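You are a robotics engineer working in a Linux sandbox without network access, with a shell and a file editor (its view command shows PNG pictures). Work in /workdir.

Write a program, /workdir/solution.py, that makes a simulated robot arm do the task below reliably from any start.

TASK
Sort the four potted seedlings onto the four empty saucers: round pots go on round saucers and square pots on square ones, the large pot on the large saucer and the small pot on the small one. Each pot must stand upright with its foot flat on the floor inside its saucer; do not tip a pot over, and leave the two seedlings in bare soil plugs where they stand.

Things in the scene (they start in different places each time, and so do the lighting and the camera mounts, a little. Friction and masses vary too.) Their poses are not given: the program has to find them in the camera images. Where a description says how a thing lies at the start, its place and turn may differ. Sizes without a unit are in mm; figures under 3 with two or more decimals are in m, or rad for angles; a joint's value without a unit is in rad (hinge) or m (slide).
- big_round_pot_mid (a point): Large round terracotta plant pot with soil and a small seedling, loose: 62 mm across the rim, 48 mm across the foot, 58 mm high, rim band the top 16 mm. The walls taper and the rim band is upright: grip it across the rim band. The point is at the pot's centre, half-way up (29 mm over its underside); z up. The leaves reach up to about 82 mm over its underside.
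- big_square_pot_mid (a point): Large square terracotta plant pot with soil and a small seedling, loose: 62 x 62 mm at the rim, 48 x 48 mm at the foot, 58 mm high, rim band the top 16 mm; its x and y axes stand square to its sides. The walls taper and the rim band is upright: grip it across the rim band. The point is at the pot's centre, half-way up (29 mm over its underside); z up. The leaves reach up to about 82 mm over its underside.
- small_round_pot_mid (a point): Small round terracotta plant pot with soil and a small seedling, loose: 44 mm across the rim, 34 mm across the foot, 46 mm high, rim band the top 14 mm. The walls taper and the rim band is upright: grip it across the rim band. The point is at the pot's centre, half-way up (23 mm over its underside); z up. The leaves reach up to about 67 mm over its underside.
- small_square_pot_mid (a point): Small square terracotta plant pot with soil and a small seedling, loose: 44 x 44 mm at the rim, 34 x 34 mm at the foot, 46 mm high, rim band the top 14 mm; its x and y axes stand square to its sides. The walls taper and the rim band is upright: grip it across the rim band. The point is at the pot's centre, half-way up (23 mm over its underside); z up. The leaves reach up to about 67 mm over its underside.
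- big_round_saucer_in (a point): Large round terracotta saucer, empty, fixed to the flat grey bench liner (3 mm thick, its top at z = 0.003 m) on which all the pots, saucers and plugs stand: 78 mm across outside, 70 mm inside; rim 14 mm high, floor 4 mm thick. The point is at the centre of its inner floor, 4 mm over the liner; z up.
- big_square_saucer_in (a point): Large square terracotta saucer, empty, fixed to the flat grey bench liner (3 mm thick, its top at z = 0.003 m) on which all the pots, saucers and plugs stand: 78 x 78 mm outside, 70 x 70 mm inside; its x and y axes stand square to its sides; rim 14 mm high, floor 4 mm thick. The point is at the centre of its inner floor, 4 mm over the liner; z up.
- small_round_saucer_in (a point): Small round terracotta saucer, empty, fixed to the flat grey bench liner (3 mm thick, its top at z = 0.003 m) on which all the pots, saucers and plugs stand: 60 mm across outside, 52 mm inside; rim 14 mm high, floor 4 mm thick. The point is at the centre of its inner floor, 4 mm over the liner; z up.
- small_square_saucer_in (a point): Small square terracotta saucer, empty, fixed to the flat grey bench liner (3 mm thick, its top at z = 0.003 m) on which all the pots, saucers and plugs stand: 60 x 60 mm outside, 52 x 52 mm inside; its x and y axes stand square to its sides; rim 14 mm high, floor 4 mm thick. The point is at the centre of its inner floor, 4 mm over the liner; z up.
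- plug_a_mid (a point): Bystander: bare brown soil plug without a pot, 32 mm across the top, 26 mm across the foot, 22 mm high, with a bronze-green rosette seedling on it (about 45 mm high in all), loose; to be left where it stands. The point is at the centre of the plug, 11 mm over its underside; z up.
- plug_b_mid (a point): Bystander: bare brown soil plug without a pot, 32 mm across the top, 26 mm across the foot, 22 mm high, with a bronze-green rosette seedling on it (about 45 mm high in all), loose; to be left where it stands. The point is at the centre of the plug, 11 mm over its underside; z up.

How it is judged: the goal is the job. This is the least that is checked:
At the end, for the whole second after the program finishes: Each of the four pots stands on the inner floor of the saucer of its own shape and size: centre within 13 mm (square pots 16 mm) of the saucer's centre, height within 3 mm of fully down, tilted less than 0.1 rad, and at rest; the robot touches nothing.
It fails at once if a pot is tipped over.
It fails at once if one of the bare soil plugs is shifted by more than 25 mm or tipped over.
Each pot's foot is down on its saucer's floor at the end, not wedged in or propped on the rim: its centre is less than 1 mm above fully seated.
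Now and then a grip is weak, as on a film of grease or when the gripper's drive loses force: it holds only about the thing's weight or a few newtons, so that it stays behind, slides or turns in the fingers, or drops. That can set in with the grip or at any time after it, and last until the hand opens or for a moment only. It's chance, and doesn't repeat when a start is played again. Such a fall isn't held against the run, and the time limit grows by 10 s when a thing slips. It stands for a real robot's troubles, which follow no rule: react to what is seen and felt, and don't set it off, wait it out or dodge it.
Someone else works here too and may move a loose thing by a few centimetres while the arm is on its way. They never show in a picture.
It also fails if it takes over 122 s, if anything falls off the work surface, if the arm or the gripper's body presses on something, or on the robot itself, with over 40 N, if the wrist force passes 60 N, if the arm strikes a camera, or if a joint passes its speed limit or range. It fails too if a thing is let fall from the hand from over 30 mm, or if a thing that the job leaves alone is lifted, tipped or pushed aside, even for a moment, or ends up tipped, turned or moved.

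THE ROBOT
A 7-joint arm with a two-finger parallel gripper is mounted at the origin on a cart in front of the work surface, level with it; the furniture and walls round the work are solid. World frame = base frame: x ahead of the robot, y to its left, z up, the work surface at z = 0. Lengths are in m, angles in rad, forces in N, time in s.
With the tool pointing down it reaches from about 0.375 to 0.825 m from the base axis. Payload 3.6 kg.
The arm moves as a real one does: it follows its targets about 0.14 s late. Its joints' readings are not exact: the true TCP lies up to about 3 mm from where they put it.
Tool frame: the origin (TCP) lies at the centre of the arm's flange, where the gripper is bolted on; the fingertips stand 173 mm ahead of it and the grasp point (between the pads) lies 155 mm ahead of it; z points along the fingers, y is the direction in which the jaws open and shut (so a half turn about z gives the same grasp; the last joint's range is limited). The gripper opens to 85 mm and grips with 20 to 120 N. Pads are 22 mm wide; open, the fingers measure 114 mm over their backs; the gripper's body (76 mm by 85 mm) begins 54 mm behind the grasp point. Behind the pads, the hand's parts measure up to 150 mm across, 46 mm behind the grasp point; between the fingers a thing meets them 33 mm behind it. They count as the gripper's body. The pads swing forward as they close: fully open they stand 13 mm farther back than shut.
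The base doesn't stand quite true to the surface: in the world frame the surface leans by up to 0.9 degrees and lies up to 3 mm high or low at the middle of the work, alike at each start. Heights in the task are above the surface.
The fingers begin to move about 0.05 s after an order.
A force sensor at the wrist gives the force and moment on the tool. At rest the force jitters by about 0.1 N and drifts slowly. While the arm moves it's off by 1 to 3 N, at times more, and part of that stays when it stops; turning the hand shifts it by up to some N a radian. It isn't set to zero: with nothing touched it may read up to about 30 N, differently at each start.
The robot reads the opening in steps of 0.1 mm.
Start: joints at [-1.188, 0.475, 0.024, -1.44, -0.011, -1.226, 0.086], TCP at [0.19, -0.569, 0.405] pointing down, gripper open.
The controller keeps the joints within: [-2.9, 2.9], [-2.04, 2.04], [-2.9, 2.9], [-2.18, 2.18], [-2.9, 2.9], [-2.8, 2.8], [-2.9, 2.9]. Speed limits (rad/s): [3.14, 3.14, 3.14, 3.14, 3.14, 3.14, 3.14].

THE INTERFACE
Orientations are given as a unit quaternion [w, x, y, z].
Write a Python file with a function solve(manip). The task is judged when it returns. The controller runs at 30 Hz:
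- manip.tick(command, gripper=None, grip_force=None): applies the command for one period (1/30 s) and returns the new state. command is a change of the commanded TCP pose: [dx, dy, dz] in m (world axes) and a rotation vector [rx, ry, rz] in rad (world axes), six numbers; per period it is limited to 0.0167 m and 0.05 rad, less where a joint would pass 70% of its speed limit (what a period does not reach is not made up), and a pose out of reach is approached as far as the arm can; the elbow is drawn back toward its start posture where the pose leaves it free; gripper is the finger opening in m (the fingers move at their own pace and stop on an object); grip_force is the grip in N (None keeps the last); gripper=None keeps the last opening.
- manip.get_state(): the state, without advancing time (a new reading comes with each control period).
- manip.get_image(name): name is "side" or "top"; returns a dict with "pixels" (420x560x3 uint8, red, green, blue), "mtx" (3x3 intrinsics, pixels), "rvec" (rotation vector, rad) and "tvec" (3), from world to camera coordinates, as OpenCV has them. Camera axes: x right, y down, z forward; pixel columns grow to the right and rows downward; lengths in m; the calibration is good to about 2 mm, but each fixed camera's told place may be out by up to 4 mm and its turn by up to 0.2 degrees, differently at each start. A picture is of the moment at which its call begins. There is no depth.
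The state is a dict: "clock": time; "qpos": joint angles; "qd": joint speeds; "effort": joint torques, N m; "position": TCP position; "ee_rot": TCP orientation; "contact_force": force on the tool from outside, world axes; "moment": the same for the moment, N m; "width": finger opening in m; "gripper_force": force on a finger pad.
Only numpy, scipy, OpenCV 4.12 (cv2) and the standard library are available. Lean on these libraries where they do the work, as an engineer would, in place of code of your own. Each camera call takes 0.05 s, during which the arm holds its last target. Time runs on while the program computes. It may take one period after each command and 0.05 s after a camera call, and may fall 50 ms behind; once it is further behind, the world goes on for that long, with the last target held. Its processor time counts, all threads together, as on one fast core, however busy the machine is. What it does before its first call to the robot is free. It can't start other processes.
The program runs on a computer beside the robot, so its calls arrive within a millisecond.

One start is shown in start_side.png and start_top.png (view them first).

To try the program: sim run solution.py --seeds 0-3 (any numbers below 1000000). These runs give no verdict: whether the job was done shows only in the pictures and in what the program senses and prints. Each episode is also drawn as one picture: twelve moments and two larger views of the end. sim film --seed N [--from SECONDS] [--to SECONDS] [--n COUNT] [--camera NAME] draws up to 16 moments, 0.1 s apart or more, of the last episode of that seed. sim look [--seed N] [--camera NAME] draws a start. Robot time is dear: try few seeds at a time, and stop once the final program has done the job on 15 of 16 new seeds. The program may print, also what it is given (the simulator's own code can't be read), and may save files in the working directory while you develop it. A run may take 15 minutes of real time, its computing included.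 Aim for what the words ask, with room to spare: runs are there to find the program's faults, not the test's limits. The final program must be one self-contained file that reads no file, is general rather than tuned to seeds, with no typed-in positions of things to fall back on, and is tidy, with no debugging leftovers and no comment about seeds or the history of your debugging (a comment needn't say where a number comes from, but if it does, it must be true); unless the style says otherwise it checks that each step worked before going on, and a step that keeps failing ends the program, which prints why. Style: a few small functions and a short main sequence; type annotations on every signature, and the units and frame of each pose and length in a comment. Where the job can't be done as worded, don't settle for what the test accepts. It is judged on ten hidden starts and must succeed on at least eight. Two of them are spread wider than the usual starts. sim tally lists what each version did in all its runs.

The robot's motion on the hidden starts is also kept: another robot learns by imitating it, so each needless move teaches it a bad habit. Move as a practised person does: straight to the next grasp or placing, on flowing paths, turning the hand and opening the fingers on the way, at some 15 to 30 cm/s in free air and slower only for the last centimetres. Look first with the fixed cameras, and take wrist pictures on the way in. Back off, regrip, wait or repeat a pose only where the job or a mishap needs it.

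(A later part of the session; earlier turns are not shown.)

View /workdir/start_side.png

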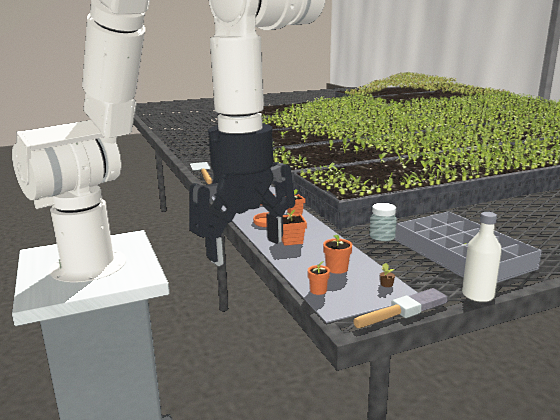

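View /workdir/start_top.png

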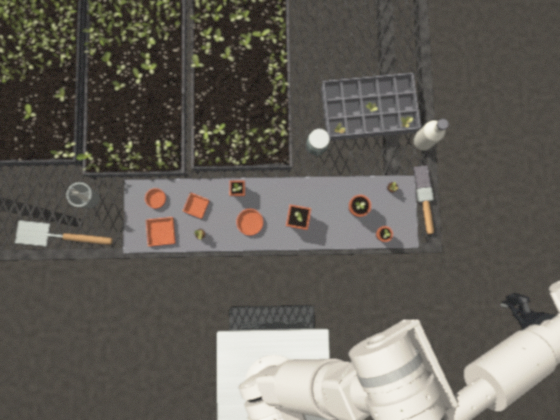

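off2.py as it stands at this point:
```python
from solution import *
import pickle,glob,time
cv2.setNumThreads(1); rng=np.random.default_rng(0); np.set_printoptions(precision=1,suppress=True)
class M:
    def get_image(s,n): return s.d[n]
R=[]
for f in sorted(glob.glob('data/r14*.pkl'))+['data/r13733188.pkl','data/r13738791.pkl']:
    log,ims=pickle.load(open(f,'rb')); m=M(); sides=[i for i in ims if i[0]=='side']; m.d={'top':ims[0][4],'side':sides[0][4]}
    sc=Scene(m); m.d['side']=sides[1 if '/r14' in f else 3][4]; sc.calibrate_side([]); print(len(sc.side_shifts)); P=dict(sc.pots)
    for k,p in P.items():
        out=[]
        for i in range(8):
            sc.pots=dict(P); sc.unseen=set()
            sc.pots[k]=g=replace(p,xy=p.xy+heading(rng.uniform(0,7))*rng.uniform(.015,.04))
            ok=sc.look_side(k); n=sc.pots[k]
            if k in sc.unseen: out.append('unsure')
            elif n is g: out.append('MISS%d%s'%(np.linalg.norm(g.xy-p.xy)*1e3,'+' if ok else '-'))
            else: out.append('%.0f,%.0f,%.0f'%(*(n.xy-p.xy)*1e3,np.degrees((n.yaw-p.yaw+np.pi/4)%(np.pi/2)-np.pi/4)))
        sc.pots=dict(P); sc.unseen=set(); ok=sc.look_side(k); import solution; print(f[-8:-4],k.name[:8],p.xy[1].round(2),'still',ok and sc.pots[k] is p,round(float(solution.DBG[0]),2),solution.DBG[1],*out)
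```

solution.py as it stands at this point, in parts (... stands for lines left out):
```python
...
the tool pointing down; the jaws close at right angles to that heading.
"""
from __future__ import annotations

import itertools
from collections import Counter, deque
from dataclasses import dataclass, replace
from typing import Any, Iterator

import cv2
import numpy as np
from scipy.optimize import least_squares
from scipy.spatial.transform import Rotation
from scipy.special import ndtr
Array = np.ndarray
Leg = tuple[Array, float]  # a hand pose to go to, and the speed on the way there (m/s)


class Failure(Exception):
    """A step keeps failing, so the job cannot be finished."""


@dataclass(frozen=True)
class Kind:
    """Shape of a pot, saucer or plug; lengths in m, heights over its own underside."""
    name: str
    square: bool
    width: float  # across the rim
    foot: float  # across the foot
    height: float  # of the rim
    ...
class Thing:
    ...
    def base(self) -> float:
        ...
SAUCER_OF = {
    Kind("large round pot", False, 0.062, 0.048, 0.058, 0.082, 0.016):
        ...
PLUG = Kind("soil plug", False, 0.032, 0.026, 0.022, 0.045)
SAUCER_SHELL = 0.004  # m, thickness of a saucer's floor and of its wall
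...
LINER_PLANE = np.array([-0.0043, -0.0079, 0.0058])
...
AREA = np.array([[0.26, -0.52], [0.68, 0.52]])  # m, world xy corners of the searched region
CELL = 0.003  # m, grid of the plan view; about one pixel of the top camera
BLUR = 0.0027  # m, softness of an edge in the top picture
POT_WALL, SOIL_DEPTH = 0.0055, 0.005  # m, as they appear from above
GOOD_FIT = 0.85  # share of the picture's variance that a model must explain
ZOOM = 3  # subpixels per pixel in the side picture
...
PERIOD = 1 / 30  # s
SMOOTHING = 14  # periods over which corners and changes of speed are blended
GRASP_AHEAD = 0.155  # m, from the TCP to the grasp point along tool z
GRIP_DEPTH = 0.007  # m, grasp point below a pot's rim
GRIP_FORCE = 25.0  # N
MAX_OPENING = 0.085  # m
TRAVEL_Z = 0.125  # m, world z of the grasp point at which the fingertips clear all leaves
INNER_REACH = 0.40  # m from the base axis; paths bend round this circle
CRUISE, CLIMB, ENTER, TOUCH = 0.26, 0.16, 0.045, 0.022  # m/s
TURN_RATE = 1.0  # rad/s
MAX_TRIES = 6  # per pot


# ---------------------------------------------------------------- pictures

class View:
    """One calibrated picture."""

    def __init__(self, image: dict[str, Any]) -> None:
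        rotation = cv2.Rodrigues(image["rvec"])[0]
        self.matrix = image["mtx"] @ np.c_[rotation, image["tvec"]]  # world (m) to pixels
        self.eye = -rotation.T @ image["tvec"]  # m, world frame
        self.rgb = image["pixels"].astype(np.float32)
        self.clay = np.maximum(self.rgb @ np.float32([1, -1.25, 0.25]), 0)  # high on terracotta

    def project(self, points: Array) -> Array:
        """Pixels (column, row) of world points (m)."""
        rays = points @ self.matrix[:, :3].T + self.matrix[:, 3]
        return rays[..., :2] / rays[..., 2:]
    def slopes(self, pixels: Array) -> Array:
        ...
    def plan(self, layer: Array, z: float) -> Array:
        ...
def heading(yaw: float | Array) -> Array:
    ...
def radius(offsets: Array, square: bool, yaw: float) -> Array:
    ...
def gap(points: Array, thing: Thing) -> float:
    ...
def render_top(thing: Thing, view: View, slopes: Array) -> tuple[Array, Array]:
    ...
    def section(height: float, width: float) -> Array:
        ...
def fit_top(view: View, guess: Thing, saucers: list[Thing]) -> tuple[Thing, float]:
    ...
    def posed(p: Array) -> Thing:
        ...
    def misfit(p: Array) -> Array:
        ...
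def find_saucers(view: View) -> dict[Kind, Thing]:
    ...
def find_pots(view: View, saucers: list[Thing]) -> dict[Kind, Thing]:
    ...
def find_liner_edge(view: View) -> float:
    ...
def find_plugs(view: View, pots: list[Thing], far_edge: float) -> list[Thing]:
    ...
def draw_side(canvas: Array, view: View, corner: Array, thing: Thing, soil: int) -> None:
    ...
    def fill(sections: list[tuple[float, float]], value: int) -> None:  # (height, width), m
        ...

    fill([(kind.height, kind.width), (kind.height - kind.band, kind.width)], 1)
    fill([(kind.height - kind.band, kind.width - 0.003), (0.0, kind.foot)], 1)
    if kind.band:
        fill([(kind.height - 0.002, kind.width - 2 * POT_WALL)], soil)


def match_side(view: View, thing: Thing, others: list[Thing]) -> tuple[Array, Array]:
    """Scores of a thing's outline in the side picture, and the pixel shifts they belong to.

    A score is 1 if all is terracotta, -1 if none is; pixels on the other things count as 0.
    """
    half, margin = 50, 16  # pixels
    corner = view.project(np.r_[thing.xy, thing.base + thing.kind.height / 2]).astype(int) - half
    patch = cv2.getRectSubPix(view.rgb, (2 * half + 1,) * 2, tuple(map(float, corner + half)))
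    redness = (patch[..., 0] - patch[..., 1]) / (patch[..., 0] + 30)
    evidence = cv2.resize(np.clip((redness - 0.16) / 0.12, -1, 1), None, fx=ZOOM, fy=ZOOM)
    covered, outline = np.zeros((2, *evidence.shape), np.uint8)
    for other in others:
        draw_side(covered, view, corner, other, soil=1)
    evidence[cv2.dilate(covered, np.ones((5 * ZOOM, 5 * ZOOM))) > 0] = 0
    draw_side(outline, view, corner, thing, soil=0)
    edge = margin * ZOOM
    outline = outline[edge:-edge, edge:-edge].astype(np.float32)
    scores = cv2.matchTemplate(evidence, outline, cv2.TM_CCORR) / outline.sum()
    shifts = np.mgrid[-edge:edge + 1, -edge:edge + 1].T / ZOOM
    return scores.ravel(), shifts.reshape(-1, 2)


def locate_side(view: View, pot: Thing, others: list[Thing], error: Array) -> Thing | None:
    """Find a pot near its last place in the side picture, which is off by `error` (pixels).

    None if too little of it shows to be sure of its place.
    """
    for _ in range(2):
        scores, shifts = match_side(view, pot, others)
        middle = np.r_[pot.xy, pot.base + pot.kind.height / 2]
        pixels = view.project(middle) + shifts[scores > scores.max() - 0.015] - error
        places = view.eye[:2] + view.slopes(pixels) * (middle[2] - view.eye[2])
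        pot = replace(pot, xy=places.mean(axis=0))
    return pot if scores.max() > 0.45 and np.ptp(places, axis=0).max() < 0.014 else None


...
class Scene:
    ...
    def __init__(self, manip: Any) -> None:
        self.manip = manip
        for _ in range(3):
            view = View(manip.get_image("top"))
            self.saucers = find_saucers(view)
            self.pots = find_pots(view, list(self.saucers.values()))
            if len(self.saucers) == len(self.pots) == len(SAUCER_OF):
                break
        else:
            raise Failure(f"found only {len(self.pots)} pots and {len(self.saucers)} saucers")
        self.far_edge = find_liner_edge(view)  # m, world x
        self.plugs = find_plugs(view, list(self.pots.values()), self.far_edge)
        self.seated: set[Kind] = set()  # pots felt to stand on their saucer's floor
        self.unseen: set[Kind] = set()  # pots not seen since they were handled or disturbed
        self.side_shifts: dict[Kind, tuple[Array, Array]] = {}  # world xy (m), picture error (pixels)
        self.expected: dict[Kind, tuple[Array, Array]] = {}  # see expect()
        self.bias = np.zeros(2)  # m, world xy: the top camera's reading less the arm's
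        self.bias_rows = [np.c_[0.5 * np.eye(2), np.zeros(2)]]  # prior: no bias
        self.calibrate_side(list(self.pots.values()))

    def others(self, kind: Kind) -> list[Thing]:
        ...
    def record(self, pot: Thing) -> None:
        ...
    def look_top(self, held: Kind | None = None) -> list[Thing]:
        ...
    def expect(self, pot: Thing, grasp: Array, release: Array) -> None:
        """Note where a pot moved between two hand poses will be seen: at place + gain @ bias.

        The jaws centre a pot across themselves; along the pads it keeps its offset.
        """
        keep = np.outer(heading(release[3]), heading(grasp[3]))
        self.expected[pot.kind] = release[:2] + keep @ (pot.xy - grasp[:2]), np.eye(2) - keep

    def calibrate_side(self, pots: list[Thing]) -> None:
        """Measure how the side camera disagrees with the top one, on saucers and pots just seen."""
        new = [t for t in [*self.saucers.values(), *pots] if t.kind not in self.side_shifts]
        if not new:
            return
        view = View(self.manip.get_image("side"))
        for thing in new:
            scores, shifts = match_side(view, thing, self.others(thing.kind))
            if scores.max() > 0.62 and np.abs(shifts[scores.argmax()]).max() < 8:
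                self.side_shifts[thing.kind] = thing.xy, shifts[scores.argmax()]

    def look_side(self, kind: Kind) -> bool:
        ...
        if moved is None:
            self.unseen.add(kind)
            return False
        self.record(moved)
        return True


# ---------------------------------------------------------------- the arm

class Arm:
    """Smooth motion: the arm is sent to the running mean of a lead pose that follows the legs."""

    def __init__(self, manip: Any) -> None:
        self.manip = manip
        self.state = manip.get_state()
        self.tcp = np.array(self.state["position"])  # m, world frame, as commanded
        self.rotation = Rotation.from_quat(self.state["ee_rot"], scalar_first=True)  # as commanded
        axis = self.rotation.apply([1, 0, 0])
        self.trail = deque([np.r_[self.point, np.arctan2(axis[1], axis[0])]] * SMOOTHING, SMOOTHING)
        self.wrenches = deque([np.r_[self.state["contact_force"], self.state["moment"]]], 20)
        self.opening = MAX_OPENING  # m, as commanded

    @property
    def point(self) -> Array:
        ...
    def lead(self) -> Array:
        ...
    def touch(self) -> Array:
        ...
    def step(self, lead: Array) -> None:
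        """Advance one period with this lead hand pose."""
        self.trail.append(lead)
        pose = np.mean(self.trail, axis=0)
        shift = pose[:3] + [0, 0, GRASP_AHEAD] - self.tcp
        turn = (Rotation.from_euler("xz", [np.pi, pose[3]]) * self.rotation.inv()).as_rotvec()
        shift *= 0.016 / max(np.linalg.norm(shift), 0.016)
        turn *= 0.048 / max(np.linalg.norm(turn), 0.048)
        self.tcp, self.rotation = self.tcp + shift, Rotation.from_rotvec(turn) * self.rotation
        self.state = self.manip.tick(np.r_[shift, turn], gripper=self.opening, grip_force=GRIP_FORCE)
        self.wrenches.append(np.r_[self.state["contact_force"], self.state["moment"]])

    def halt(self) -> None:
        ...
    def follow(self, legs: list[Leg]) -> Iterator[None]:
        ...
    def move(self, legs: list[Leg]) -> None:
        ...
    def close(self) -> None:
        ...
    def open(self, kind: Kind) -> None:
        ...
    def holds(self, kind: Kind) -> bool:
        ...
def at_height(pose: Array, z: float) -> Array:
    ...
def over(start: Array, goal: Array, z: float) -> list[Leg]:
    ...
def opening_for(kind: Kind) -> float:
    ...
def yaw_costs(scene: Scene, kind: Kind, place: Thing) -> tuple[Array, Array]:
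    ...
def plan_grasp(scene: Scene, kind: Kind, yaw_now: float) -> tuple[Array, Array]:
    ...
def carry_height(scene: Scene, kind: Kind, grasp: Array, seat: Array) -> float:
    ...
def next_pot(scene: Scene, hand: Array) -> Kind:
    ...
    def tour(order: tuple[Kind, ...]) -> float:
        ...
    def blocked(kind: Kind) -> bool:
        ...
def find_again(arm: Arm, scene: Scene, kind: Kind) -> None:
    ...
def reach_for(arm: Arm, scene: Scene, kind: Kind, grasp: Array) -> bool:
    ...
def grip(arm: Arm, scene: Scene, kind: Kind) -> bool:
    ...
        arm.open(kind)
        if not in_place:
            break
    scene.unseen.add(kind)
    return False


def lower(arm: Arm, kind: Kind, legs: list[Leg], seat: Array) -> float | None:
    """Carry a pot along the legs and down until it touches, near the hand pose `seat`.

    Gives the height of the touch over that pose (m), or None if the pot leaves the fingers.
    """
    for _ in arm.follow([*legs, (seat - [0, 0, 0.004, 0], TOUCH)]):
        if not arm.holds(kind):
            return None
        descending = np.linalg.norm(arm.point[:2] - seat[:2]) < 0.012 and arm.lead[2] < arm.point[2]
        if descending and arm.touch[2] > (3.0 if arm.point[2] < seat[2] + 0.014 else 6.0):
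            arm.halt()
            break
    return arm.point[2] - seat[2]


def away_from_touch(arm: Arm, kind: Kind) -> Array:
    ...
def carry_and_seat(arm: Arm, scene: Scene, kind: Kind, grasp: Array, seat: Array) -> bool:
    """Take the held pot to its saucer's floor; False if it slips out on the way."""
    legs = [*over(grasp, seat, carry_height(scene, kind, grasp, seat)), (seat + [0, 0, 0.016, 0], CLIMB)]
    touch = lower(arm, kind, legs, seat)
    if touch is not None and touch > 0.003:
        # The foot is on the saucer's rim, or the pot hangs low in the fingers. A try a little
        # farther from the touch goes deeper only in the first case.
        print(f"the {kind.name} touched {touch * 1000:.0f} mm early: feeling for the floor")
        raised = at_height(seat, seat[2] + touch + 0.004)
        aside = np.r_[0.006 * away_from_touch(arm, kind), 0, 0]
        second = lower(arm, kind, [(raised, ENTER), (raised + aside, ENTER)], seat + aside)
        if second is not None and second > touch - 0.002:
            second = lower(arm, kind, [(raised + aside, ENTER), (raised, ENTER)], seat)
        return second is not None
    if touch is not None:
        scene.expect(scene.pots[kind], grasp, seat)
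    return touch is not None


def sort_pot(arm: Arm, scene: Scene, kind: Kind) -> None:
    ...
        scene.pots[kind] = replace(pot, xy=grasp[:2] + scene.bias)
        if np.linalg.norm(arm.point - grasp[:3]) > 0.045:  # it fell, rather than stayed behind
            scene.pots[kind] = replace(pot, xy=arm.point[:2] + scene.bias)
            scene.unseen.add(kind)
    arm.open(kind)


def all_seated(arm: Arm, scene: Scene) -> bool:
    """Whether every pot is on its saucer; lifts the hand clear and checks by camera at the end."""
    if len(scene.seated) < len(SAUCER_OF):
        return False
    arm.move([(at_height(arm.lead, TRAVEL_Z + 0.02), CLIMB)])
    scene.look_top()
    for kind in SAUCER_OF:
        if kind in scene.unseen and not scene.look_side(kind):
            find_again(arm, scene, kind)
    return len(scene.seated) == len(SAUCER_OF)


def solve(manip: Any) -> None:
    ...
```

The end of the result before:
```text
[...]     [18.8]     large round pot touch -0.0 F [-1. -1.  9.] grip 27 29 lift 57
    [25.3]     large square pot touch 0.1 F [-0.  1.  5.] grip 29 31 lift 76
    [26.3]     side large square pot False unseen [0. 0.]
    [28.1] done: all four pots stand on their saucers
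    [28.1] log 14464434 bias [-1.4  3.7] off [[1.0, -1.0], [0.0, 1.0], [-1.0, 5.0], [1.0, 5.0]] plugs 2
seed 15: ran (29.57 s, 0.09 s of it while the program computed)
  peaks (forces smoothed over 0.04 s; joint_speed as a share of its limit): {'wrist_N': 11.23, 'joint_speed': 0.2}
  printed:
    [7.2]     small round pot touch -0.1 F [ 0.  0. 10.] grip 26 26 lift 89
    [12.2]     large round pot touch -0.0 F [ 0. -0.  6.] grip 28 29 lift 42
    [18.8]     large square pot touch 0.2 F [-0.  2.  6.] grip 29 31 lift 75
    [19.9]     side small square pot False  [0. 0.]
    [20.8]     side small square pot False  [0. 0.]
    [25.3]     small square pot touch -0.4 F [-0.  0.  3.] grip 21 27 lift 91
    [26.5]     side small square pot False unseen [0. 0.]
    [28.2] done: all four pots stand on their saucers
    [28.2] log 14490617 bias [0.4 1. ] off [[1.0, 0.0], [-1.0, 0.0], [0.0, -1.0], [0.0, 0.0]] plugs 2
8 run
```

```bash
cd /workdir; python3 - <<'E'
s=open('/workdir/solution.py').read()
def rep(a,b):
    global s
    assert s.count(a)==1,(a,s.count(a)); s=s.replace(a,b)
rep('''    """One calibrated picture."""

    def __init__(self, image: dict[str, Any]) -> None:
''','''    """One calibrated picture; `error` (pixels) is a known correction to its calibration."""

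    def __init__(self, image: dict[str, Any], error: Array = np.zeros(2)) -> None:
''')
rep('''        self.eye = -rot''','''        self.matrix[:2] += np.outer(error, self.matrix[2])
        self.eye = -rot''')
rep('''others: list[Thing]) -> tuple[Array, Array]:
    """Scores of a thing's outline in the side picture, and the pixel shifts they belong to.

    A score is 1 if all is terracotta, -1 if none is; pixels on the other things count as 0.
''','''others: list[Thing]) -> tuple[Array, Array, float]:
    """Scores of a thing's outline in the side picture, their pixel shifts, and its share in view.

    A score is 1 if all is terracotta, -1 if none is; pixels on the other things count as 0.
''')
rep('''    evidence[cv2.dilate(covered, np.ones((5 * ZOOM, 5 * ZOOM))) > 0] = 0
    draw_side(outline, view, corner, thing, soil=0)
''','''    covered = cv2.dilate(covered, np.ones((3 * ZOOM, 3 * ZOOM)))
    evidence[covered > 0] = 0
    draw_side(outline, view, corner, thing, soil=0)
    in_view = 1 - covered[outline > 0].mean()
''')
rep("    return scores.ravel(), shifts.reshape(-1, 2)","    return scores.ravel(), shifts.reshape(-1, 2), in_view")
rep('''others: list[Thing], error: Array) -> Thing | None:
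    """Find a pot near its last place in the side picture, which is off by `error` (pixels).

    None if too little of it shows to be sure of its place.
    """
    for _ in range(2):
        scores, shifts = match''','''others: list[Thing]) -> Thing | None:
    """Find a pot near its last place in the side picture; None if too little of it shows."""
    for _ in range(2):
        scores, shifts, _ = match''')
rep("0.015] - error","0.015]")
a=s.index("    def calibrate_side");b=s.index("# ---------------------------------------------------------------- the arm")
s=s[:a]+'''    def side_error(self, xy: Array) -> Array:
        """How far (pixels) the side picture is off from the top one near this world xy (m)."""
        if not self.side_errors:
            return np.zeros(2)
        places, errors = map(np.array, zip(*self.side_errors.values()))
        return np.average(errors, axis=0, weights=1 / (((places - xy) ** 2).sum(axis=1) + 1e-3))

    def calibrate_side(self, pots: list[Thing]) -> None:
        """Measure the side picture's error on the saucers and on pots just seen from the top."""
        new = [t for t in [*self.saucers.values(), *pots] if t.kind not in self.side_errors]
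        if not new:
            return
        image = self.manip.get_image("side")
        for thing in sorted(new, key=lambda t: t.xy[1]):
            error = self.side_error(thing.xy)
            scores, shifts, _ = match_side(View(image, error), thing, self.others(thing.kind))
            shift = shifts[scores.argmax()]
            if scores.max() > 0.62 and np.abs(shift).max() < (3 if self.side_errors else 8):
                self.side_errors[thing.kind] = thing.xy, error + shift

    def look_side(self, kind: Kind) -> bool:
        """Check a pot in the side picture; True if it is seen.

        A pot that has been moved is located anew or, if that is not sure, marked as unseen.
        """
        if not self.side_errors:
            return False
        pot, others = self.pots[kind], self.others(kind)
        view = View(self.manip.get_image("side"), self.side_error(pot.xy))
        scores, shifts, in_view = match_side(view, pot, others)
        here = scores[(np.abs(shifts) <= [1.7, 0.7]).all(axis=1)].max()
        if scores.max() < here + 0.025:
            return here > max(0.5 * in_view, 0.1)
        moved = locate_side(view, pot, others)
        if moved is None:
            self.unseen.add(kind)
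            return False
        self.record(moved)
        return True


'''+s[b:]
rep("self.side_shifts: dict","self.side_errors: dict")
rep('''        self.opening = MAX_OPENING  # m, as commanded
''','''        self.opening = MAX_OPENING  # m, as commanded
        self.weakest = 0.0  # N, least pad force since the fingers closed
''')
rep('''        self.wrenches.append(''','''        self.weakest = min(self.weakest, self.state["gripper_force"])
        self.wrenches.append(''')
rep('''                return

    def open''','''                break
        self.weakest = self.state["gripper_force"]

    def open''')
rep('''    if touch is not None and touch > 0.003:
        # The foot is on the saucer's rim, or the pot hangs low in the fingers. A try a little
        # farther from the touch goes deeper only in the first case.
''','''    slackened = arm.weakest < 0.9 * GRIP_FORCE  # then the pot is likely to hang a little low
    if touch is not None and touch > (0.0085 if slackened else 0.003):
        # The pot is on the saucer's rim, or it has slid down in the fingers. A try a little
        # farther from the touch goes deeper only in the first case.
''')
rep("0.006 * away","0.005 * away")
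# the picture layers are computed only when used
rep('''        self.rgb = image["pixels"].astype(np.float32)
        self.clay = np.maximum(self.rgb @ np.float32([1, -1.25, 0.25]), 0)  # high on terracotta
''','''        self.rgb = image["pixels"].astype(np.float32)

    @cached_property
    def clay(self) -> Array:
        """The picture layer that is high on terracotta and near 0 on all else."""
        return np.maximum(self.rgb @ np.float32([1, -1.25, 0.25]), 0)
''')
rep("from typing import","from functools import cached_property\nfrom typing import")
open('/workdir/solution.py','w').write(s)
E
OMP_NUM_THREADS=1 python3 - <<'E'
s=open('/workdir/off2.py').read().replace("side_shifts","side_errors").replace("round(float(solution.DBG[0]),2),solution.DBG[1],","")
exec(s)
E
cat solution.py wrap.txt > dev.py
# injected: seat aimed 12-14 mm off, so the foot lands on the rim
(cat dev.py; cat <<'E'
_cs=carry_and_seat; _rng=np.random.default_rng(1)
def carry_and_seat(arm,scene,kind,grasp,seat):
    d=heading(_rng.uniform(0,6.28))*(0.0135 if kind.width>.05 else .0115); print('inject',(d*1e3).round()); seat[:2]+=d
    return _cs(arm,scene,kind,grasp,seat)
_aw=away_from_touch
def away_from_touch(a,k):
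    r=_aw(a,k); print('away',r.round(2),a.touch.round(2)); return r
Scene.expect=lambda *a:None
E
) > inj1.py
# injected: blind grasp at a place 18-25 mm wrong
(cat dev.py; cat <<'E'
_rf=reach_for; _rng=np.random.default_rng(2); _done=set()
def reach_for(arm,scene,kind,grasp):
    if kind in _done: return _rf(arm,scene,kind,grasp)
    _done.add(kind); a=[1.57,0.,.8,-1.2][len(_done)-1]; d=heading(grasp[3]+a)*.02; print('inject',kind.name,a); grasp[:2]+=d
    scene.pots[kind]=replace(scene.pots[kind],xy=scene.pots[kind].xy+d)
    scene.look_side=scene.look_top=lambda *a:False
    try: return _rf(arm,scene,kind,grasp)
    finally: del scene.look_side,scene.look_top
E
) > inj2.py
sim run inj1.py --seeds 10-11; sim run inj2.py --seeds 10-11
```

```text
3
2753 small sq 0.14 still True unsure unsure unsure unsure unsure unsure unsure unsure
2753 large ro 0.34 still False unsure MISS25- unsure unsure unsure unsure unsure unsure
2753 large sq 0.06 still True -0,-1,0 -0,-1,0 -0,-1,0 -1,-1,0 -0,-1,0 -0,-1,0 -0,-1,0 -0,-1,0
2753 small ro 0.22 still True unsure unsure unsure unsure unsure unsure unsure unsure
5
6579 small ro -0.26 still True -0,0,0 -0,0,0 -0,-0,0 -1,0,0 -0,0,0 -1,0,0 -1,1,0 -0,0,0
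6579 small sq 0.2 still True 0,0,0 0,0,0 1,1,0 0,0,0 1,1,0 1,1,0 0,0,0 1,2,0
6579 large ro -0.36 still True -0,-1,0 -0,-1,0 -1,-1,0 -1,-1,0 -1,-1,0 -1,-1,0 -0,-1,0 -1,-1,0
6579 large sq -0.04 still True 1,3,0 1,3,0 2,3,0 1,3,0 2,3,0 1,3,0 1,2,0 2,3,0
5
6952 large sq 0.35 still True -2,2,0 -2,2,0 -1,3,0 -2,3,0 -1,3,0 -2,2,0 -2,3,0 -2,3,0
6952 small sq -0.1 still True 1,2,0 1,2,0 1,2,0 1,2,0 1,2,0 1,2,0 1,2,0 1,2,0
6952 large ro 0.22 still True -1,3,0 -1,3,0 -1,2,0 -1,4,0 -1,3,0 -1,3,0 -1,3,0 -1,3,0
6952 small ro 0.09 still True -1,3,0 -1,2,0 -2,2,0 -1,2,0 -1,2,0 -1,2,0 -1,2,0 -1,3,0
6
5650 small sq -0.39 still True 1,1,0 1,1,0 0,0,0 1,0,0 0,0,0 0,0,0 1,1,0 1,1,0
5650 small ro -0.26 still False unsure unsure unsure unsure unsure unsure unsure unsure
5650 large ro 0.1 still True -2,-6,0 -2,-7,0 -2,-7,0 -2,-7,0 -2,-7,0 -1,-5,0 -2,-5,0 -2,-7,0
5650 large sq 0.38 still True 0,-0,0 0,-0,0 1,1,0 1,-1,0 0,-1,0 1,-0,0 1,-0,0 0,-1,0
5
3748 large sq 0.34 still True 1,-3,0 1,-3,0 1,-5,0 1,-4,0 1,-4,0 1,-4,0 1,-4,0 1,-4,0
3748 small sq -0.23 still True 1,1,0 0,1,0 1,1,0 1,1,0 0,1,0 0,1,0 0,1,0 1,1,0
3748 small ro 0.25 still True -0,-2,0 -0,-2,0 0,-2,0 0,-2,0 -1,-3,0 -0,-2,0 0,-2,0 0,-2,0
3748 large ro 0.23 still True -1,-0,0 -1,-1,0 -1,-0,0 -1,-0,0 -1,-1,0 -1,-1,0 -1,-1,0 -1,-0,0
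1
5277 small ro 0.38 still True 3,-2,0 3,-2,0 3,-3,0 3,-2,0 3,-2,0 3,-3,0 3,-2,0 3,-3,0
5277 small sq -0.09 still True -0,-1,0 -0,-2,0 0,-1,0 -0,-1,0 0,-0,0 -0,-1,0 -0,-1,0 -0,-1,0
5277 large sq 0.11 still True 0,-7,0 -0,-7,0 0,-7,0 0,-6,0 0,-7,0 -0,-7,0 0,-7,0 MISS19+
5277 large ro -0.37 still True 0,1,0 0,1,0 0,0,0 0,0,0 0,0,0 0,0,0 0,0,0 0,0,0
6
3460 small sq -0.35 still True -1,-0,0 -1,-0,0 -1,-0,0 -1,-0,0 -1,-0,0 -0,-0,0 -1,-0,0 -0,-0,0
3460 small ro -0.24 still True 0,1,0 -0,0,0 0,1,0 0,1,0 -0,0,0 0,0,0 0,1,0 -0,1,0
3460 large sq 0.04 still True -1,4,0 -1,4,0 -2,3,0 -1,5,0 -1,5,0 -1,4,0 -2,4,0 -2,4,0
3460 large ro 0.15 still True 1,-1,0 1,-1,0 1,-0,0 1,-0,0 1,0,0 1,0,0 1,-1,0 1,0,0
4
3294 large sq 0.38 still True -4,-6,0 -5,-5,0 -4,-6,0 -5,-6,0 -5,-7,0 -4,-6,0 -4,-6,0 -4,-7,0
3294 small sq -0.12 still True -1,-1,0 -1,-1,0 -1,-1,0 -1,-0,0 -1,-1,0 -1,-1,0 -1,-1,0 -1,-1,0
3294 large ro -0.23 still True -0,-0,0 -0,-1,0 -0,-0,0 -0,-0,0 -0,-0,0 -0,-1,0 -0,-1,0 -0,-0,0
3294 small ro -0.01 still True -1,-2,0 -0,-2,0 -1,-1,0 -1,-1,0 -1,-2,0 -0,-1,0 -1,-1,0 -1,-2,0
4
3309 large sq -0.3 still True 1,1,0 1,1,0 1,1,0 0,1,0 1,1,0 1,1,0 0,1,0 1,1,0
3309 small sq 0.07 still True 0,-1,0 0,-1,0 0,-1,0 0,-1,0 0,-0,0 0,-1,0 -0,-1,0 0,-1,0
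3309 large ro -0.14 still True -0,-0,0 -0,-0,0 -1,-1,0 -0,-0,0 -0,-0,0 -1,-1,0 -0,-0,0 -1,-1,0
3309 small ro 0.06 still False unsure unsure unsure unsure unsure unsure unsure unsure
3
9862 large ro -0.3 still False -20,-11,0 -20,-12,0 -20,-12,0 -20,-11,0 -20,-12,0 -20,-12,0 -20,-12,0 -20,-12,0
9862 small ro 0.16 still True 0,1,0 0,1,0 -0,1,0 -0,0,0 0,1,0 0,1,0 0,1,0 -0,2,0
9862 small sq -0.03 still True unsure unsure unsure unsure unsure unsure unsure unsure
9862 large sq -0.13 still True 1,0,0 1,0,0 1,0,0 1,0,0 1,0,0 1,0,0 1,0,0 0,-1,0
4
7017 small sq 0.2 still True unsure unsure unsure unsure unsure unsure unsure unsure
7017 large ro 0.29 still True unsure unsure unsure unsure unsure unsure unsure unsure
7017 large sq 0.22 still True -0,-1,0 -0,-1,0 -1,-2,0 -1,-3,0 0,-1,0 -1,-2,0 -0,-1,0 -0,-2,0
7017 small ro -0.26 still True 1,2,0 1,2,0 1,2,0 1,2,0 1,2,0 1,2,0 1,2,0 1,2,0
5
4434 small sq -0.33 still True -0,-0,0 -0,-0,0 0,-0,0 -0,-0,0 -0,-0,0 -0,-0,0 -0,-1,0 -0,-0,0
4434 small ro -0.19 still True -1,-1,0 -0,-1,0 -1,-0,0 -1,-1,0 -1,-1,0 -1,-1,0 -1,-1,0 -1,-0,0
4434 large ro 0.14 still True unsure unsure unsure unsure unsure 1,7,0 unsure unsure
4434 large sq 0.03 still True -1,4,0 -1,4,0 -1,4,0 -1,4,0 -1,4,0 -1,4,0 -1,4,0 -1,4,0
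4
6080 small sq -0.24 still True 0,1,0 0,1,0 0,1,0 0,1,0 0,1,0 0,1,0 0,1,0 0,1,0
6080 large sq 0.28 still True 1,-4,0 1,-3,0 1,-4,0 1,-3,0 1,-3,0 1,-4,0 1,-3,0 1,-3,0
6080 small ro -0.06 still True -1,-0,0 -1,-1,0 -1,0,0 -1,0,0 -1,1,0 -1,-1,0 -1,-1,0 -1,-0,0
6080 large ro 0.2 still True -2,-4,0 -2,-4,0 -2,-4,0 -1,-3,0 MISS20+ -2,-4,0 -2,-4,0 -1,-2,0
5
0617 large sq 0.06 still True -0,-1,0 0,-1,0 0,-1,0 -0,-1,0 0,-0,0 -0,-1,0 0,-0,0 0,-0,0
0617 small ro -0.04 still True -1,2,0 -1,1,0 -1,1,0 -1,1,0 -1,2,0 -1,2,0 -1,1,0 -1,1,0
0617 small sq -0.1 still True 0,0,0 0,1,0 0,0,0 -0,-0,0 -0,-0,0 0,1,0 0,1,0 0,1,0
0617 large ro 0.28 still True -1,-1,0 -1,-1,0 -1,-1,0 -1,-1,0 -2,-2,0 -2,-1,0 -2,-2,0 -1,-1,0
4
3188 large sq 0.03 still True -1,3,0 -1,4,0 -1,3,0 -1,3,0 -1,3,0 -1,3,0 -0,3,0 -1,3,0
3188 small sq -0.16 still True -0,-1,0 -0,-0,0 0,-1,0 0,0,0 0,-0,0 0,-0,0 0,-0,0 0,-0,0
3188 small ro 0.24 still True 1,2,0 0,1,0 0,2,0 0,2,0 1,2,0 0,2,0 0,2,0 1,2,0
3188 large ro 0.13 still True unsure unsure unsure unsure unsure unsure unsure unsure
6
8791 small sq -0.19 still True 0,1,0 0,0,0 1,1,0 0,0,0 0,1,0 0,1,0 0,0,0 0,0,0
8791 small ro 0.08 still True -0,0,0 -0,-0,0 0,0,0 -0,-0,0 0,-0,0 0,0,0 -0,-0,0 -0,-1,0
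8791 large ro 0.34 still True -2,3,0 -1,3,0 -1,3,0 -1,4,0 -1,3,0 -2,3,0 -1,3,0 -1,3,0
8791 large sq 0.22 still True -0,2,0 0,2,0 1,2,0 0,2,0 -0,2,0 -0,2,0 0,2,0 0,3,0
seed 10: ran (52.05 s, 0.12 s of it while the program computed)
  peaks (forces smoothed over 0.04 s; joint_speed as a share of its limit): {'wrist_N': 29.32, 'joint_speed': 0.21}
  printed:
    [3.4] inject [-11.  -1.]
    [5.9]     small square pot touch 10.1 F [-0. -0.  5.] grip 26 27 lift 74
    [5.9] the small square pot touched 10 mm early: feeling for the floor
    [6.0] away [0.94 0.33] [ 0.71  0.31 12.42 -0.    0.03  0.  ]
    [7.7]     small square pot touch 0.1 F [ 0.  1. 10.] grip 26 27 lift 14
    [10.5] inject [11. -4.]
    [13.6]     small round pot touch 9.6 F [-5.  0. 15.] grip 26 27 lift 88
    [13.6] the small round pot touched 10 mm early: feeling for the floor
    [13.7] away [-0.47  0.88] [-4.32 -1.03 18.88 -0.34  0.76 -0.06]
    [14.9]     small round pot touch 9.5 F [-3.  2. 17.] grip 26 27 lift 14
    [16.1]     small round pot touch 9.8 F [-0.  2.  9.] grip 26 27 lift 14
    [18.7] inject [ 8. 11.]
    [20.7]     large square pot touch 9.8 F [-1.  1. 13.] grip 30 32 lift 76
    [20.7] the large square pot touched 10 mm early: feeling for the floor
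    [20.8] away [ 0.31 -0.95] [-1.220e+00  2.400e-01  1.928e+01  5.200e-01  4.100e-01  1.000e-02]
    [22.0]     large square pot touch 9.5 F [-8.  2. 23.] grip 30 33 lift 14
    [23.2]     large square pot touch 9.9 F [-0. -0. 10.] grip 30 35 lift 14
    [25.9] inject [13. -4.]
    [27.8]     large round pot touch 9.7 F [-4.  0. 14.] grip 27 29 lift 45
    [27.8] the large round pot touched 10 mm early: feeling for the floor
    [27.9] away [-0.3   0.95] [-4.88 -3.76 18.67 -1.08  0.91 -0.14]
    [29.1]     large round pot touch 9.4 F [-6. -1. 17.] grip 28 29 lift 14
    [30.4]     large round pot touch 9.6 F [-4.  0. 12.] grip 28 30 lift 14
    [31.4]     side large round pot True  [-7. 16.]
    [31.4]     side small round pot True  [-54.  11.]
    [33.4] inject [-5. 12.]
    [35.4]     large round pot touch 0.4 F [ 1. -2.  4.] grip 25 28 lift 42
    [38.3] inject [-10.   5.]
    [40.2]     small round pot touch 7.8 F [-0. -1.  4.] grip 22 23 lift 72
    [41.3]     side large round pot False unseen [0. 0.]
    [42.4]     side small round pot False unseen [0. 0.]
    [50.7] stopped: the small round pot is not to be seen standing upright
    [50.7] log 14633497 bias [0. 0.] off [[4.0, 7.0], [9.0, 2.0], '?', [-3.0, 3.0]] plugs 2
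seed 11: ran (30.12 s, 0.14 s of it while the program computed)
  peaks (forces smoothed over 0.04 s; joint_speed as a share of its limit): {'wrist_N': 18.07, 'joint_speed': 0.34}
  printed:
    [4.0] inject [-11.  -1.]
    [6.5]     small square pot touch 9.9 F [ 0. -0. 14.] grip 26 28 lift 75
    [6.5] the small square pot touched 10 mm early: feeling for the floor
    [6.6] away [0.82 0.58] [-0.31  0.6  19.54  0.03  0.19 -0.04]
    [8.3]     small square pot touch 0.0 F [-0.  0.  7.] grip 26 28 lift 14
    [11.2] inject [11. -4.]
    [13.9]     small round pot touch 11.9 F [1. 1. 6.] grip 4 29 lift 88
    [13.9] the small round pot touched 12 mm early: feeling for the floor
    [14.0] away [-0.57  0.82] [-2.060e+00  1.760e+00  1.276e+01  2.300e-01  3.200e-01 -1.000e-02]
    [15.7]     small round pot touch 2.1 F [ 1.  1. 10.] grip 29 29 lift 16
    [18.2] inject [ 8. 11.]
    [21.9]     large round pot touch -0.2 F [-0.  1.  7.] grip 27 29 lift 77
    [24.9] inject [13. -4.]
    [27.6]     large square pot touch 0.2 F [ 1. -1.  5.] grip 30 32 lift 42
    [28.7] done: all four pots stand on their saucers
    [28.7] log 14610735 bias [0. 0.] off [[4.0, 8.0], '?', [6.0, -2.0], [-5.0, 1.0]] plugs 2
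seed 10 drawn, picture: /workdir/pics/film_25_10.png
seed 11 drawn, picture: /workdir/pics/film_25_11.png
2 run
seed 10: ran (41.56 s, 0.12 s of it while the program computed)
  peaks (forces smoothed over 0.04 s; joint_speed as a share of its limit): {'wrist_N': 27.39, 'joint_speed': 0.3}
  printed:
    [0.0] inject small square pot 1.57
    [2.7] the small square pot is not where it was: changing course
    [4.7] inject large square pot 0.0
    [8.8]     large square pot touch 9.7 F [1. 0. 8.] grip 29 30 lift 42
    [8.8] the large square pot touched 10 mm early: feeling for the floor
    [10.1]     large square pot touch 9.2 F [1. 0. 7.] grip 28 29 lift 14
    [11.4]     large square pot touch 9.1 F [1. 1. 8.] grip 28 29 lift 14
    [17.9]     small square pot touch 0.1 F [0. 1. 8.] grip 26 27 lift 74
    [18.1] inject small round pot 0.8
    [20.8] poor grip on the small round pot: 36.9 mm, 22 N
    [29.8]     small round pot touch -0.1 F [-1.  0. 10.] grip 26 26 lift 93
    [29.9] inject large round pot -1.2
    [31.8] the large round pot is not where it was: changing course
    [39.1]     large round pot touch -0.1 F [-1. -1.  7.] grip 28 29 lift 45
    [40.2] done: all four pots stand on their saucers
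    [40.2] log 14687950 bias [0.8 1.2] off ['?', [-6.0, 2.0], [-0.0, -0.0], [1.0, -0.0]] plugs 2
seed 11: ran (44.49 s, 0.11 s of it while the program computed)
  peaks (forces smoothed over 0.04 s; joint_speed as a share of its limit): {'wrist_N': 22.65, 'joint_speed': 0.33}
  printed:
    [0.0] inject small square pot 1.57
    [3.2] the small square pot is not where it was: changing course
    [11.2]     small square pot touch -0.0 F [0. 0. 6.] grip 26 27 lift 75
    [11.3] inject small round pot 0.0
    [16.7]     small round pot touch 10.2 F [-0.  1.  4.] grip 23 25 lift 88
    [16.7] the small round pot touched 10 mm early: feeling for the floor
    [18.1]     small round pot touch 9.8 F [ 1. -1.  6.] grip 24 25 lift 14
    [19.4]     small round pot touch 10.0 F [ 1. -1.  6.] grip 24 25 lift 14
    [19.5] inject large round pot 0.8
    [24.9]     large round pot touch 9.7 F [ 1. -1.  9.] grip 27 28 lift 80
    [24.9] the large round pot touched 10 mm early: feeling for the floor
    [26.2]     large round pot touch 9.5 F [ 1. -1.  6.] grip 27 29 lift 14
    [27.4]     large round pot touch 10.1 F [-0.  0.  5.] grip 27 29 lift 14
    [27.5] inject large square pot -1.2
    [29.8] the large square pot is not where it was: changing course
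    [37.6]     large square pot touch 0.2 F [1. 0. 5.] grip 30 32 lift 42
    [38.7]     side small round pot False unseen [0. 0.]
    [43.1] stopped: the small round pot is not to be seen standing upright
    [43.1] log 14712308 bias [-1.4 -0.5] off [[0.0, 2.0], [-1.0, 1.0], '?', [-1.0, -1.0]] plugs 2
seed 10 drawn, picture: /workdir/pics/film_27_10.png
seed 11 drawn, picture: /workdir/pics/film_27_11.png
2 run
```

```bash
cd /workdir; python3 - <<'E'
import pickle,glob,numpy as np
A=[];b=[]
for f in glob.glob('data/r14*.pkl'):
    log,_=pickle.load(open(f,'rb'))
    F=np.array([s['contact_force'] for s in log]);M=np.array([s['moment'] for s in log]);z=np.array([s['position'][2] for s in log])
    for i in range(25,len(log)-6):
        base=np.median(F[i-20:i],0)
        if F[i,2]-base[2]>3 and F[i-1,2]-base[2]<3 and log[i-20]['gripper_force']>20 and z[i-10]>z[i]:
            f_=F[i+2]-base; m=M[i+2]-np.median(M[i-20:i],0); h=.039 if log[i]['width']<.05 else .051
            if f_[2]>6: A+= [f_[0]/f_[2],-f_[1]/f_[2]]; b+=[(m[1]+(.155+h)*f_[0])/f_[2],(m[0]-(.155+h)*f_[1])/f_[2]]
A=np.array(A);b=np.array(b);print(len(A),np.polyfit(A,b,1),A.std())
E
```

View /workdir/pics/film_27_11.png

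```text
38 [0.07088767 0.0035313 ] 0.16956243684370206
```

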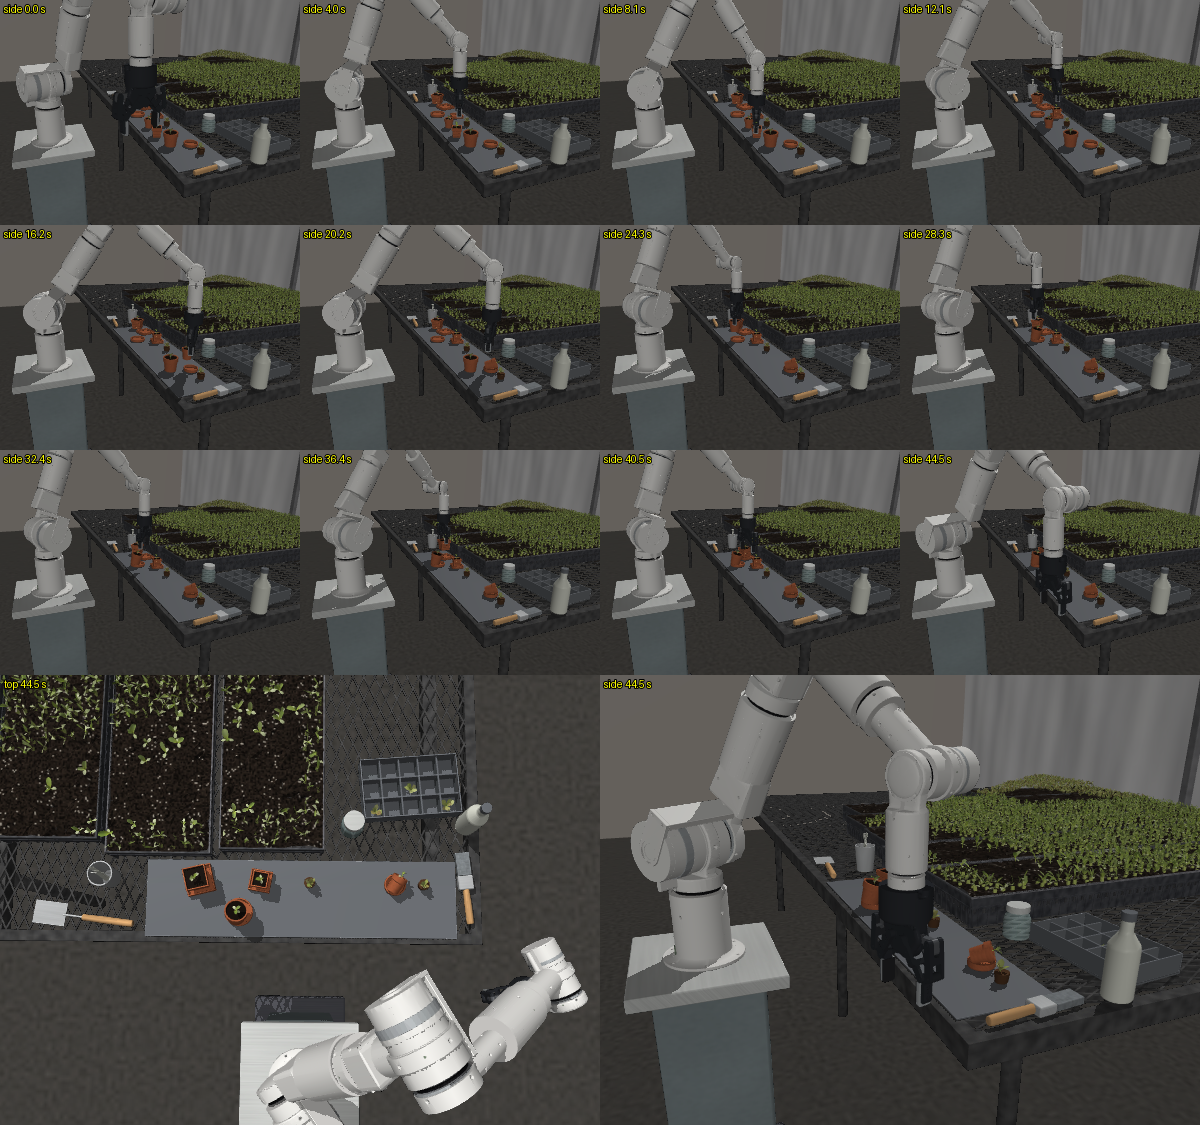

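```bash
cd /workdir; python3 - <<'E'
s=open('/workdir/solution.py').read()
a=s.index("def lower(");b=s.index("def all_seated")
s=s[:a]+'''def lower(arm: Arm, kind: Kind, legs: list[Leg], seat: Array) -> float:
    """Carry a pot along the legs and down until it touches, near the hand pose `seat`.

    Gives the height of the touch over that pose (m).
    """
    for _ in arm.follow([*legs, (seat - [0, 0, 0.004, 0], TOUCH)]):
        if not arm.holds(kind):
            raise Slip
        descending = np.linalg.norm(arm.point[:2] - seat[:2]) < 0.012 and arm.lead[2] < arm.point[2]
        if descending and arm.touch[2] > (3.0 if arm.point[2] < seat[2] + 0.014 else 6.0):
            arm.halt()
            break
    return arm.point[2] - seat[2]


def carry(arm: Arm, scene: Scene, kind: Kind, seat: Array) -> float:
    """Take the held pot to the hand pose `seat`; gives the height of its touch over that (m)."""
    legs = over(arm.lead, seat, carry_height(scene, kind, arm.lead, seat))
    return lower(arm, kind, [*legs, (seat + [0, 0, 0.016, 0], CLIMB)], seat)


def away_from_touch(arm: Arm, kind: Kind) -> Array:
    """World xy unit vector from where the held pot's foot is pressed toward its centre."""
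    for _ in range(3):  # the impact dies down
        arm.step(arm.lead)
    lever = np.array([0, 0, -(GRASP_AHEAD + kind.height - GRIP_DEPTH)])  # m, world: TCP to foot
    moment = arm.touch[3:] - np.cross(lever, arm.touch[:3])
    return np.array([moment[1], -moment[0]]) / (np.linalg.norm(moment[:2]) + 1e-9)


def feel_for_floor(arm: Arm, kind: Kind, seat: Array, first: float) -> bool:
    """Step away from a touch `first` m above the hand pose `seat`; True once on the floor.

    A foot on the saucer's rim drops when it comes off it. A pot that has only slid down in the
    fingers is inside already, and meets the saucer's wall instead.
    """
    away = np.zeros(2)
    for _ in range(5):
        away = away_from_touch(arm, kind) + 0.5 * away
        away /= np.linalg.norm(away)
        raised = arm.lead + [0, 0, 0.004, 0]
        aside = raised + np.r_[0.006 * away, 0, 0]
        arm.move([(raised, ENTER)])
        for _ in arm.follow([(aside, TOUCH)]):
            if arm.touch[:2] @ away < -3.0:
                arm.halt()
                middle = arm.lead - np.r_[0.009 * away, 0, 0]
                return lower(arm, kind, [(middle, ENTER)], at_height(middle, seat[2])) < first + 0.002
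        if lower(arm, kind, [], at_height(aside, seat[2])) < max(first - 0.008, 0.002):
            return True
    return False


def put_on_saucer(arm: Arm, scene: Scene, kind: Kind, grasp: Array, seat: Array) -> None:
    """Stand the held pot on its saucer's floor or, if that is not found, back where it was."""
    pot = scene.pots[kind]
    touch = carry(arm, scene, kind, seat)
    slackened = arm.weakest < 0.9 * GRIP_FORCE  # then the pot is likely to hang a little low
    if touch < (0.0085 if slackened else 0.003):  # the rim stands 10 mm over the floor
        scene.expect(pot, grasp, seat)
    else:
        print(f"the {kind.name} touched {touch * 1000:.0f} mm early: feeling for the floor")
        if not feel_for_floor(arm, kind, seat, touch):
            carry(arm, scene, kind, grasp)
            return
    scene.pots[kind] = Thing(kind, scene.saucers[SAUCER_OF[kind]].xy, seat[3], SAUCER_SHELL)
    scene.seated.add(kind)


def sort_pot(arm: Arm, scene: Scene, kind: Kind) -> None:
    """One try at moving a pot to its saucer; the scene records how it went."""
    grasp, seat = plan_grasp(scene, kind, arm.lead[3])
    if not (reach_for(arm, scene, kind, grasp) and grip(arm, scene, kind)):
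        return
    pot, saucer = scene.pots[kind], scene.saucers[SAUCER_OF[kind]]
    along_pads = heading(grasp[3]) @ (pot.xy - scene.bias - grasp[:2])  # m, the pot's offset
    seat[:2] = saucer.xy - scene.bias - along_pads * heading(seat[3])
    seat[2] += arm.point[2] - grasp[2]
    scene.unseen.add(kind)
    try:
        put_on_saucer(arm, scene, kind, grasp, seat)
    except Slip:
        print(f"the {kind.name} slipped out of the fingers")
        arm.halt()
        if np.linalg.norm(arm.point - grasp[:3]) < 0.045:  # it stayed behind
            scene.unseen.discard(kind)
        else:
            scene.pots[kind] = replace(pot, xy=arm.point[:2] + scene.bias)
    arm.open(kind)


'''+s[b:]
s=s.replace('''@dataclass(frozen=True)
class Kind''','''class Slip(Exception):
    """The pot has left the fingers."""


@dataclass(frozen=True)
class Kind''')
open('/workdir/solution.py','w').write(s)
s=open('/workdir/wrap.txt').read().replace(",'lift',round((legs[0][0][2]-seat[2])*1e3)","")
open('/workdir/wrap.txt','w').write(s)
E
cat > i1.txt <<'E'
_cs=put_on_saucer; _rng=np.random.default_rng(1)
def put_on_saucer(arm,scene,kind,grasp,seat):
    d=heading(_rng.uniform(0,6.28))*(0.0145 if kind.width>.05 else .0125); print('inject',(d*1e3).round()); seat[:2]+=d
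    return _cs(arm,scene,kind,grasp,seat)
_aw=away_from_touch
def away_from_touch(a,k):
    r=_aw(a,k); print('away',r.round(2)); return r
Scene.expect=lambda *a:None
E
cat > i3.txt <<'E'
_cs=put_on_saucer
def put_on_saucer(arm,scene,kind,grasp,seat):
    seat[2]-=.0095
    return _cs(arm,scene,kind,grasp,seat)
E
sed -n '/^_rf=reach_for/,$p' inj2.py > i2.txt
cat solution.py wrap.txt > dev.py; for i in 1 2 3; do cat dev.py i$i.txt > inj$i.py; done
sim run inj1.py --seeds 10; sim run inj2.py --seeds 11; sim run inj3.py --seeds 10
```

```text
seed 10: ran (41.92 s, 0.12 s of it while the program computed)
  peaks (forces smoothed over 0.04 s; joint_speed as a share of its limit): {'wrist_N': 24.4, 'joint_speed': 0.18}
  printed:
    [3.4] inject [-12.  -1.]
    [5.9]     small square pot touch 10.1 F [-0. -1.  9.] grip 26 27
    [5.9] the small square pot touched 10 mm early: feeling for the floor
    [6.0] away [1.   0.05]
    [8.5]     small square pot touch 0.2 F [1. 0. 6.] grip 26 27
    [11.3] inject [12. -4.]
    [14.4]     small round pot touch 9.7 F [-5.  0. 16.] grip 26 27
    [14.4] the small round pot touched 10 mm early: feeling for the floor
    [14.5] away [-0.36  0.93]
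    [16.5]     small round pot touch 9.7 F [-2.  2. 10.] grip 26 26
    [16.6] away [-0.98 -0.19]
    [19.1]     small round pot touch -0.1 F [-0.  1.  9.] grip 26 26
    [21.7] inject [ 9. 11.]
    [23.4]     large square pot touch 9.8 F [-3.  1. 17.] grip 30 33
    [23.4] the large square pot touched 10 mm early: feeling for the floor
    [23.5] away [ 0.16 -0.99]
    [25.5]     large square pot touch 9.6 F [-6.  2. 21.] grip 30 33
    [25.6] away [-0.98 -0.2 ]
    [28.0]     large square pot touch -0.0 F [ 0.  1. 11.] grip 30 32
    [30.8] inject [14. -5.]
    [32.6]     large round pot touch 9.8 F [-4.  1. 14.] grip 27 29
    [32.6] the large round pot touched 10 mm early: feeling for the floor
    [32.8] away [-0.34  0.94]
    [34.8]     large round pot touch 9.4 F [-4. -0. 16.] grip 28 29
    [34.9] away [-0.98  0.18]
    [36.9]     large round pot touch 9.5 F [-2.  0.  4.] grip 28 28
    [37.0] away [-0.93  0.37]
    [39.4]     large round pot touch -0.1 F [-1. -0.  7.] grip 28 28
    [40.5] done: all four pots stand on their saucers
    [40.5] log 14847553 bias [0. 0.] off ['?', [9.0, 2.0], [6.0, 3.0], [-2.0, -1.0]] plugs 2
seed 10 drawn, picture: /workdir/pics/film_28_10.png
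1 run
seed 11: ran (42.4 s, 0.13 s of it while the program computed)
  peaks (forces smoothed over 0.04 s; joint_speed as a share of its limit): {'wrist_N': 22.65, 'joint_speed': 0.33}
  printed:
    [0.0] inject small square pot 1.57
    [3.2] the small square pot is not where it was: changing course
    [11.2]     small square pot touch -0.0 F [1. 0. 6.] grip 26 27
    [11.4] inject small round pot 0.0
    [16.8]     small round pot touch 10.2 F [-0.  0.  4.] grip 23 25
    [16.8] the small round pot touched 10 mm early: feeling for the floor
    [18.9]     small round pot touch 9.8 F [ 2. -1.  5.] grip 24 24
    [21.4]     small round pot touch 0.0 F [0. 0. 5.] grip 24 24
    [21.5] inject large round pot 0.8
    [27.0]     large round pot touch 9.7 F [ 1. -1.  9.] grip 27 28
    [27.0] the large round pot touched 10 mm early: feeling for the floor
    [29.5]     large round pot touch 0.1 F [-0.  1. 10.] grip 27 28
    [29.7] inject large square pot -1.2
    [32.0] the large square pot is not where it was: changing course
    [39.9]     large square pot touch 0.2 F [ 0. -0.  5.] grip 30 32
    [41.0] done: all four pots stand on their saucers
    [41.0] log 14913108 bias [-0.2 -0.9] off [[-6.0, 6.0], '?', [-3.0, 7.0], [-1.0, -1.0]] plugs 2
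seed 11 drawn, picture: /workdir/pics/film_29_11.png
1 run
seed 10: ran (101.12 s, 0.17 s of it while the program computed)
  peaks (forces smoothed over 0.04 s; joint_speed as a share of its limit): {'wrist_N': 30.75, 'joint_speed': 0.33}
  printed:
    [6.0]     small square pot touch 9.5 F [-2.  1. 12.] grip 26 28
    [6.0] the small square pot touched 10 mm early: feeling for the floor
    [7.9]     small square pot touch 12.8 F [-2.  0.  5.] grip 26 27
    [10.0]     small square pot touch 13.6 F [-5.  1.  3.] grip 26 27
    [11.7]     small square pot touch 19.8 F [ 1. -0.  6.] grip 26 27
    [14.0]     small square pot touch 13.0 F [-0.  1.  5.] grip 26 27
    [15.6]     small square pot touch 19.8 F [-1.  1.  8.] grip 26 27
    [18.4]     small square pot touch 2.0 F [ 1.  2. 14.] grip 26 28
    [24.8]     large square pot touch 9.5 F [ 2.  2. 12.] grip 31 32
    [24.8] the large square pot touched 10 mm early: feeling for the floor
    [26.9]     large square pot touch 9.5 F [-3.  1. 20.] grip 31 33
    [29.0]     large square pot touch 10.5 F [-2.  2. 15.] grip 31 32
    [31.1]     large square pot touch 10.2 F [-2.  1.  8.] grip 30 32
    [33.2]     large square pot touch 9.5 F [-1.  3. 28.] grip 31 34
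    [35.3]     large square pot touch 9.6 F [ 2.  2. 12.] grip 31 32
    [37.3]     large square pot touch 2.0 F [ 1.  2. 13.] grip 30 34
    [44.7]     small square pot touch 9.5 F [-3.  1. 15.] grip 26 28
    [44.7] the small square pot touched 10 mm early: feeling for the floor
    [46.7]     small square pot touch 9.5 F [-2.  2. 15.] grip 26 28
    [48.8]     small square pot touch 9.6 F [-5.  3. 18.] grip 26 28
    [55.0]     small round pot touch 9.4 F [-0.  1.  9.] grip 26 27
    [55.0] the small round pot touched 9 mm early: feeling for the floor
    [57.0]     small round pot touch 9.4 F [-0.  1. 10.] grip 26 27
    [59.3]     small round pot touch 9.3 F [-4.  1. 22.] grip 26 27
    [64.2]     large square pot touch 9.5 F [-0.  1.  6.] grip 28 31
    [64.2] the large square pot touched 10 mm early: feeling for the floor
    [66.3]     large square pot touch 9.4 F [ 1.  1. 16.] grip 28 30
    [68.3]     large square pot touch 10.4 F [-6.  2. 20.] grip 28 31
    [70.4]     large square pot touch 10.0 F [-2.  0.  8.] grip 28 29
    [72.6]     large square pot touch 9.5 F [ 2. -0. 10.] grip 28 30
    [77.4]     large round pot touch 9.4 F [-1.  2. 16.] grip 28 29
    [77.4] the large round pot touched 9 mm early: feeling for the floor
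    [79.5]     large round pot touch 9.4 F [ 1.  1. 11.] grip 28 29
    [81.6]     large round pot touch 9.6 F [-6. -2. 11.] grip 28 29
    [84.5]     large round pot touch 13.7 F [-3. -0.  3.] grip 28 29
    [86.6]     large round pot touch 2.1 F [-3.  1. 14.] grip 28 30
    [94.1]     large round pot touch 9.4 F [-4.  0. 15.] grip 27 29
    [94.1] the large round pot touched 9 mm early: feeling for the floor
    [96.2]     large round pot touch 9.4 F [-0. -0. 11.] grip 28 29
    [98.5]     large round pot touch 9.5 F [ 2.  0. 11.] grip 28 29
    [99.7] done: all four pots stand on their saucers
    [99.7] log 15021351 bias [0. 0.] off ['?', [4.0, -5.0], [2.0, 0.0], [2.0, -2.0]] plugs 2
seed 10 drawn, picture: /workdir/pics/film_30_10.png
1 run
```

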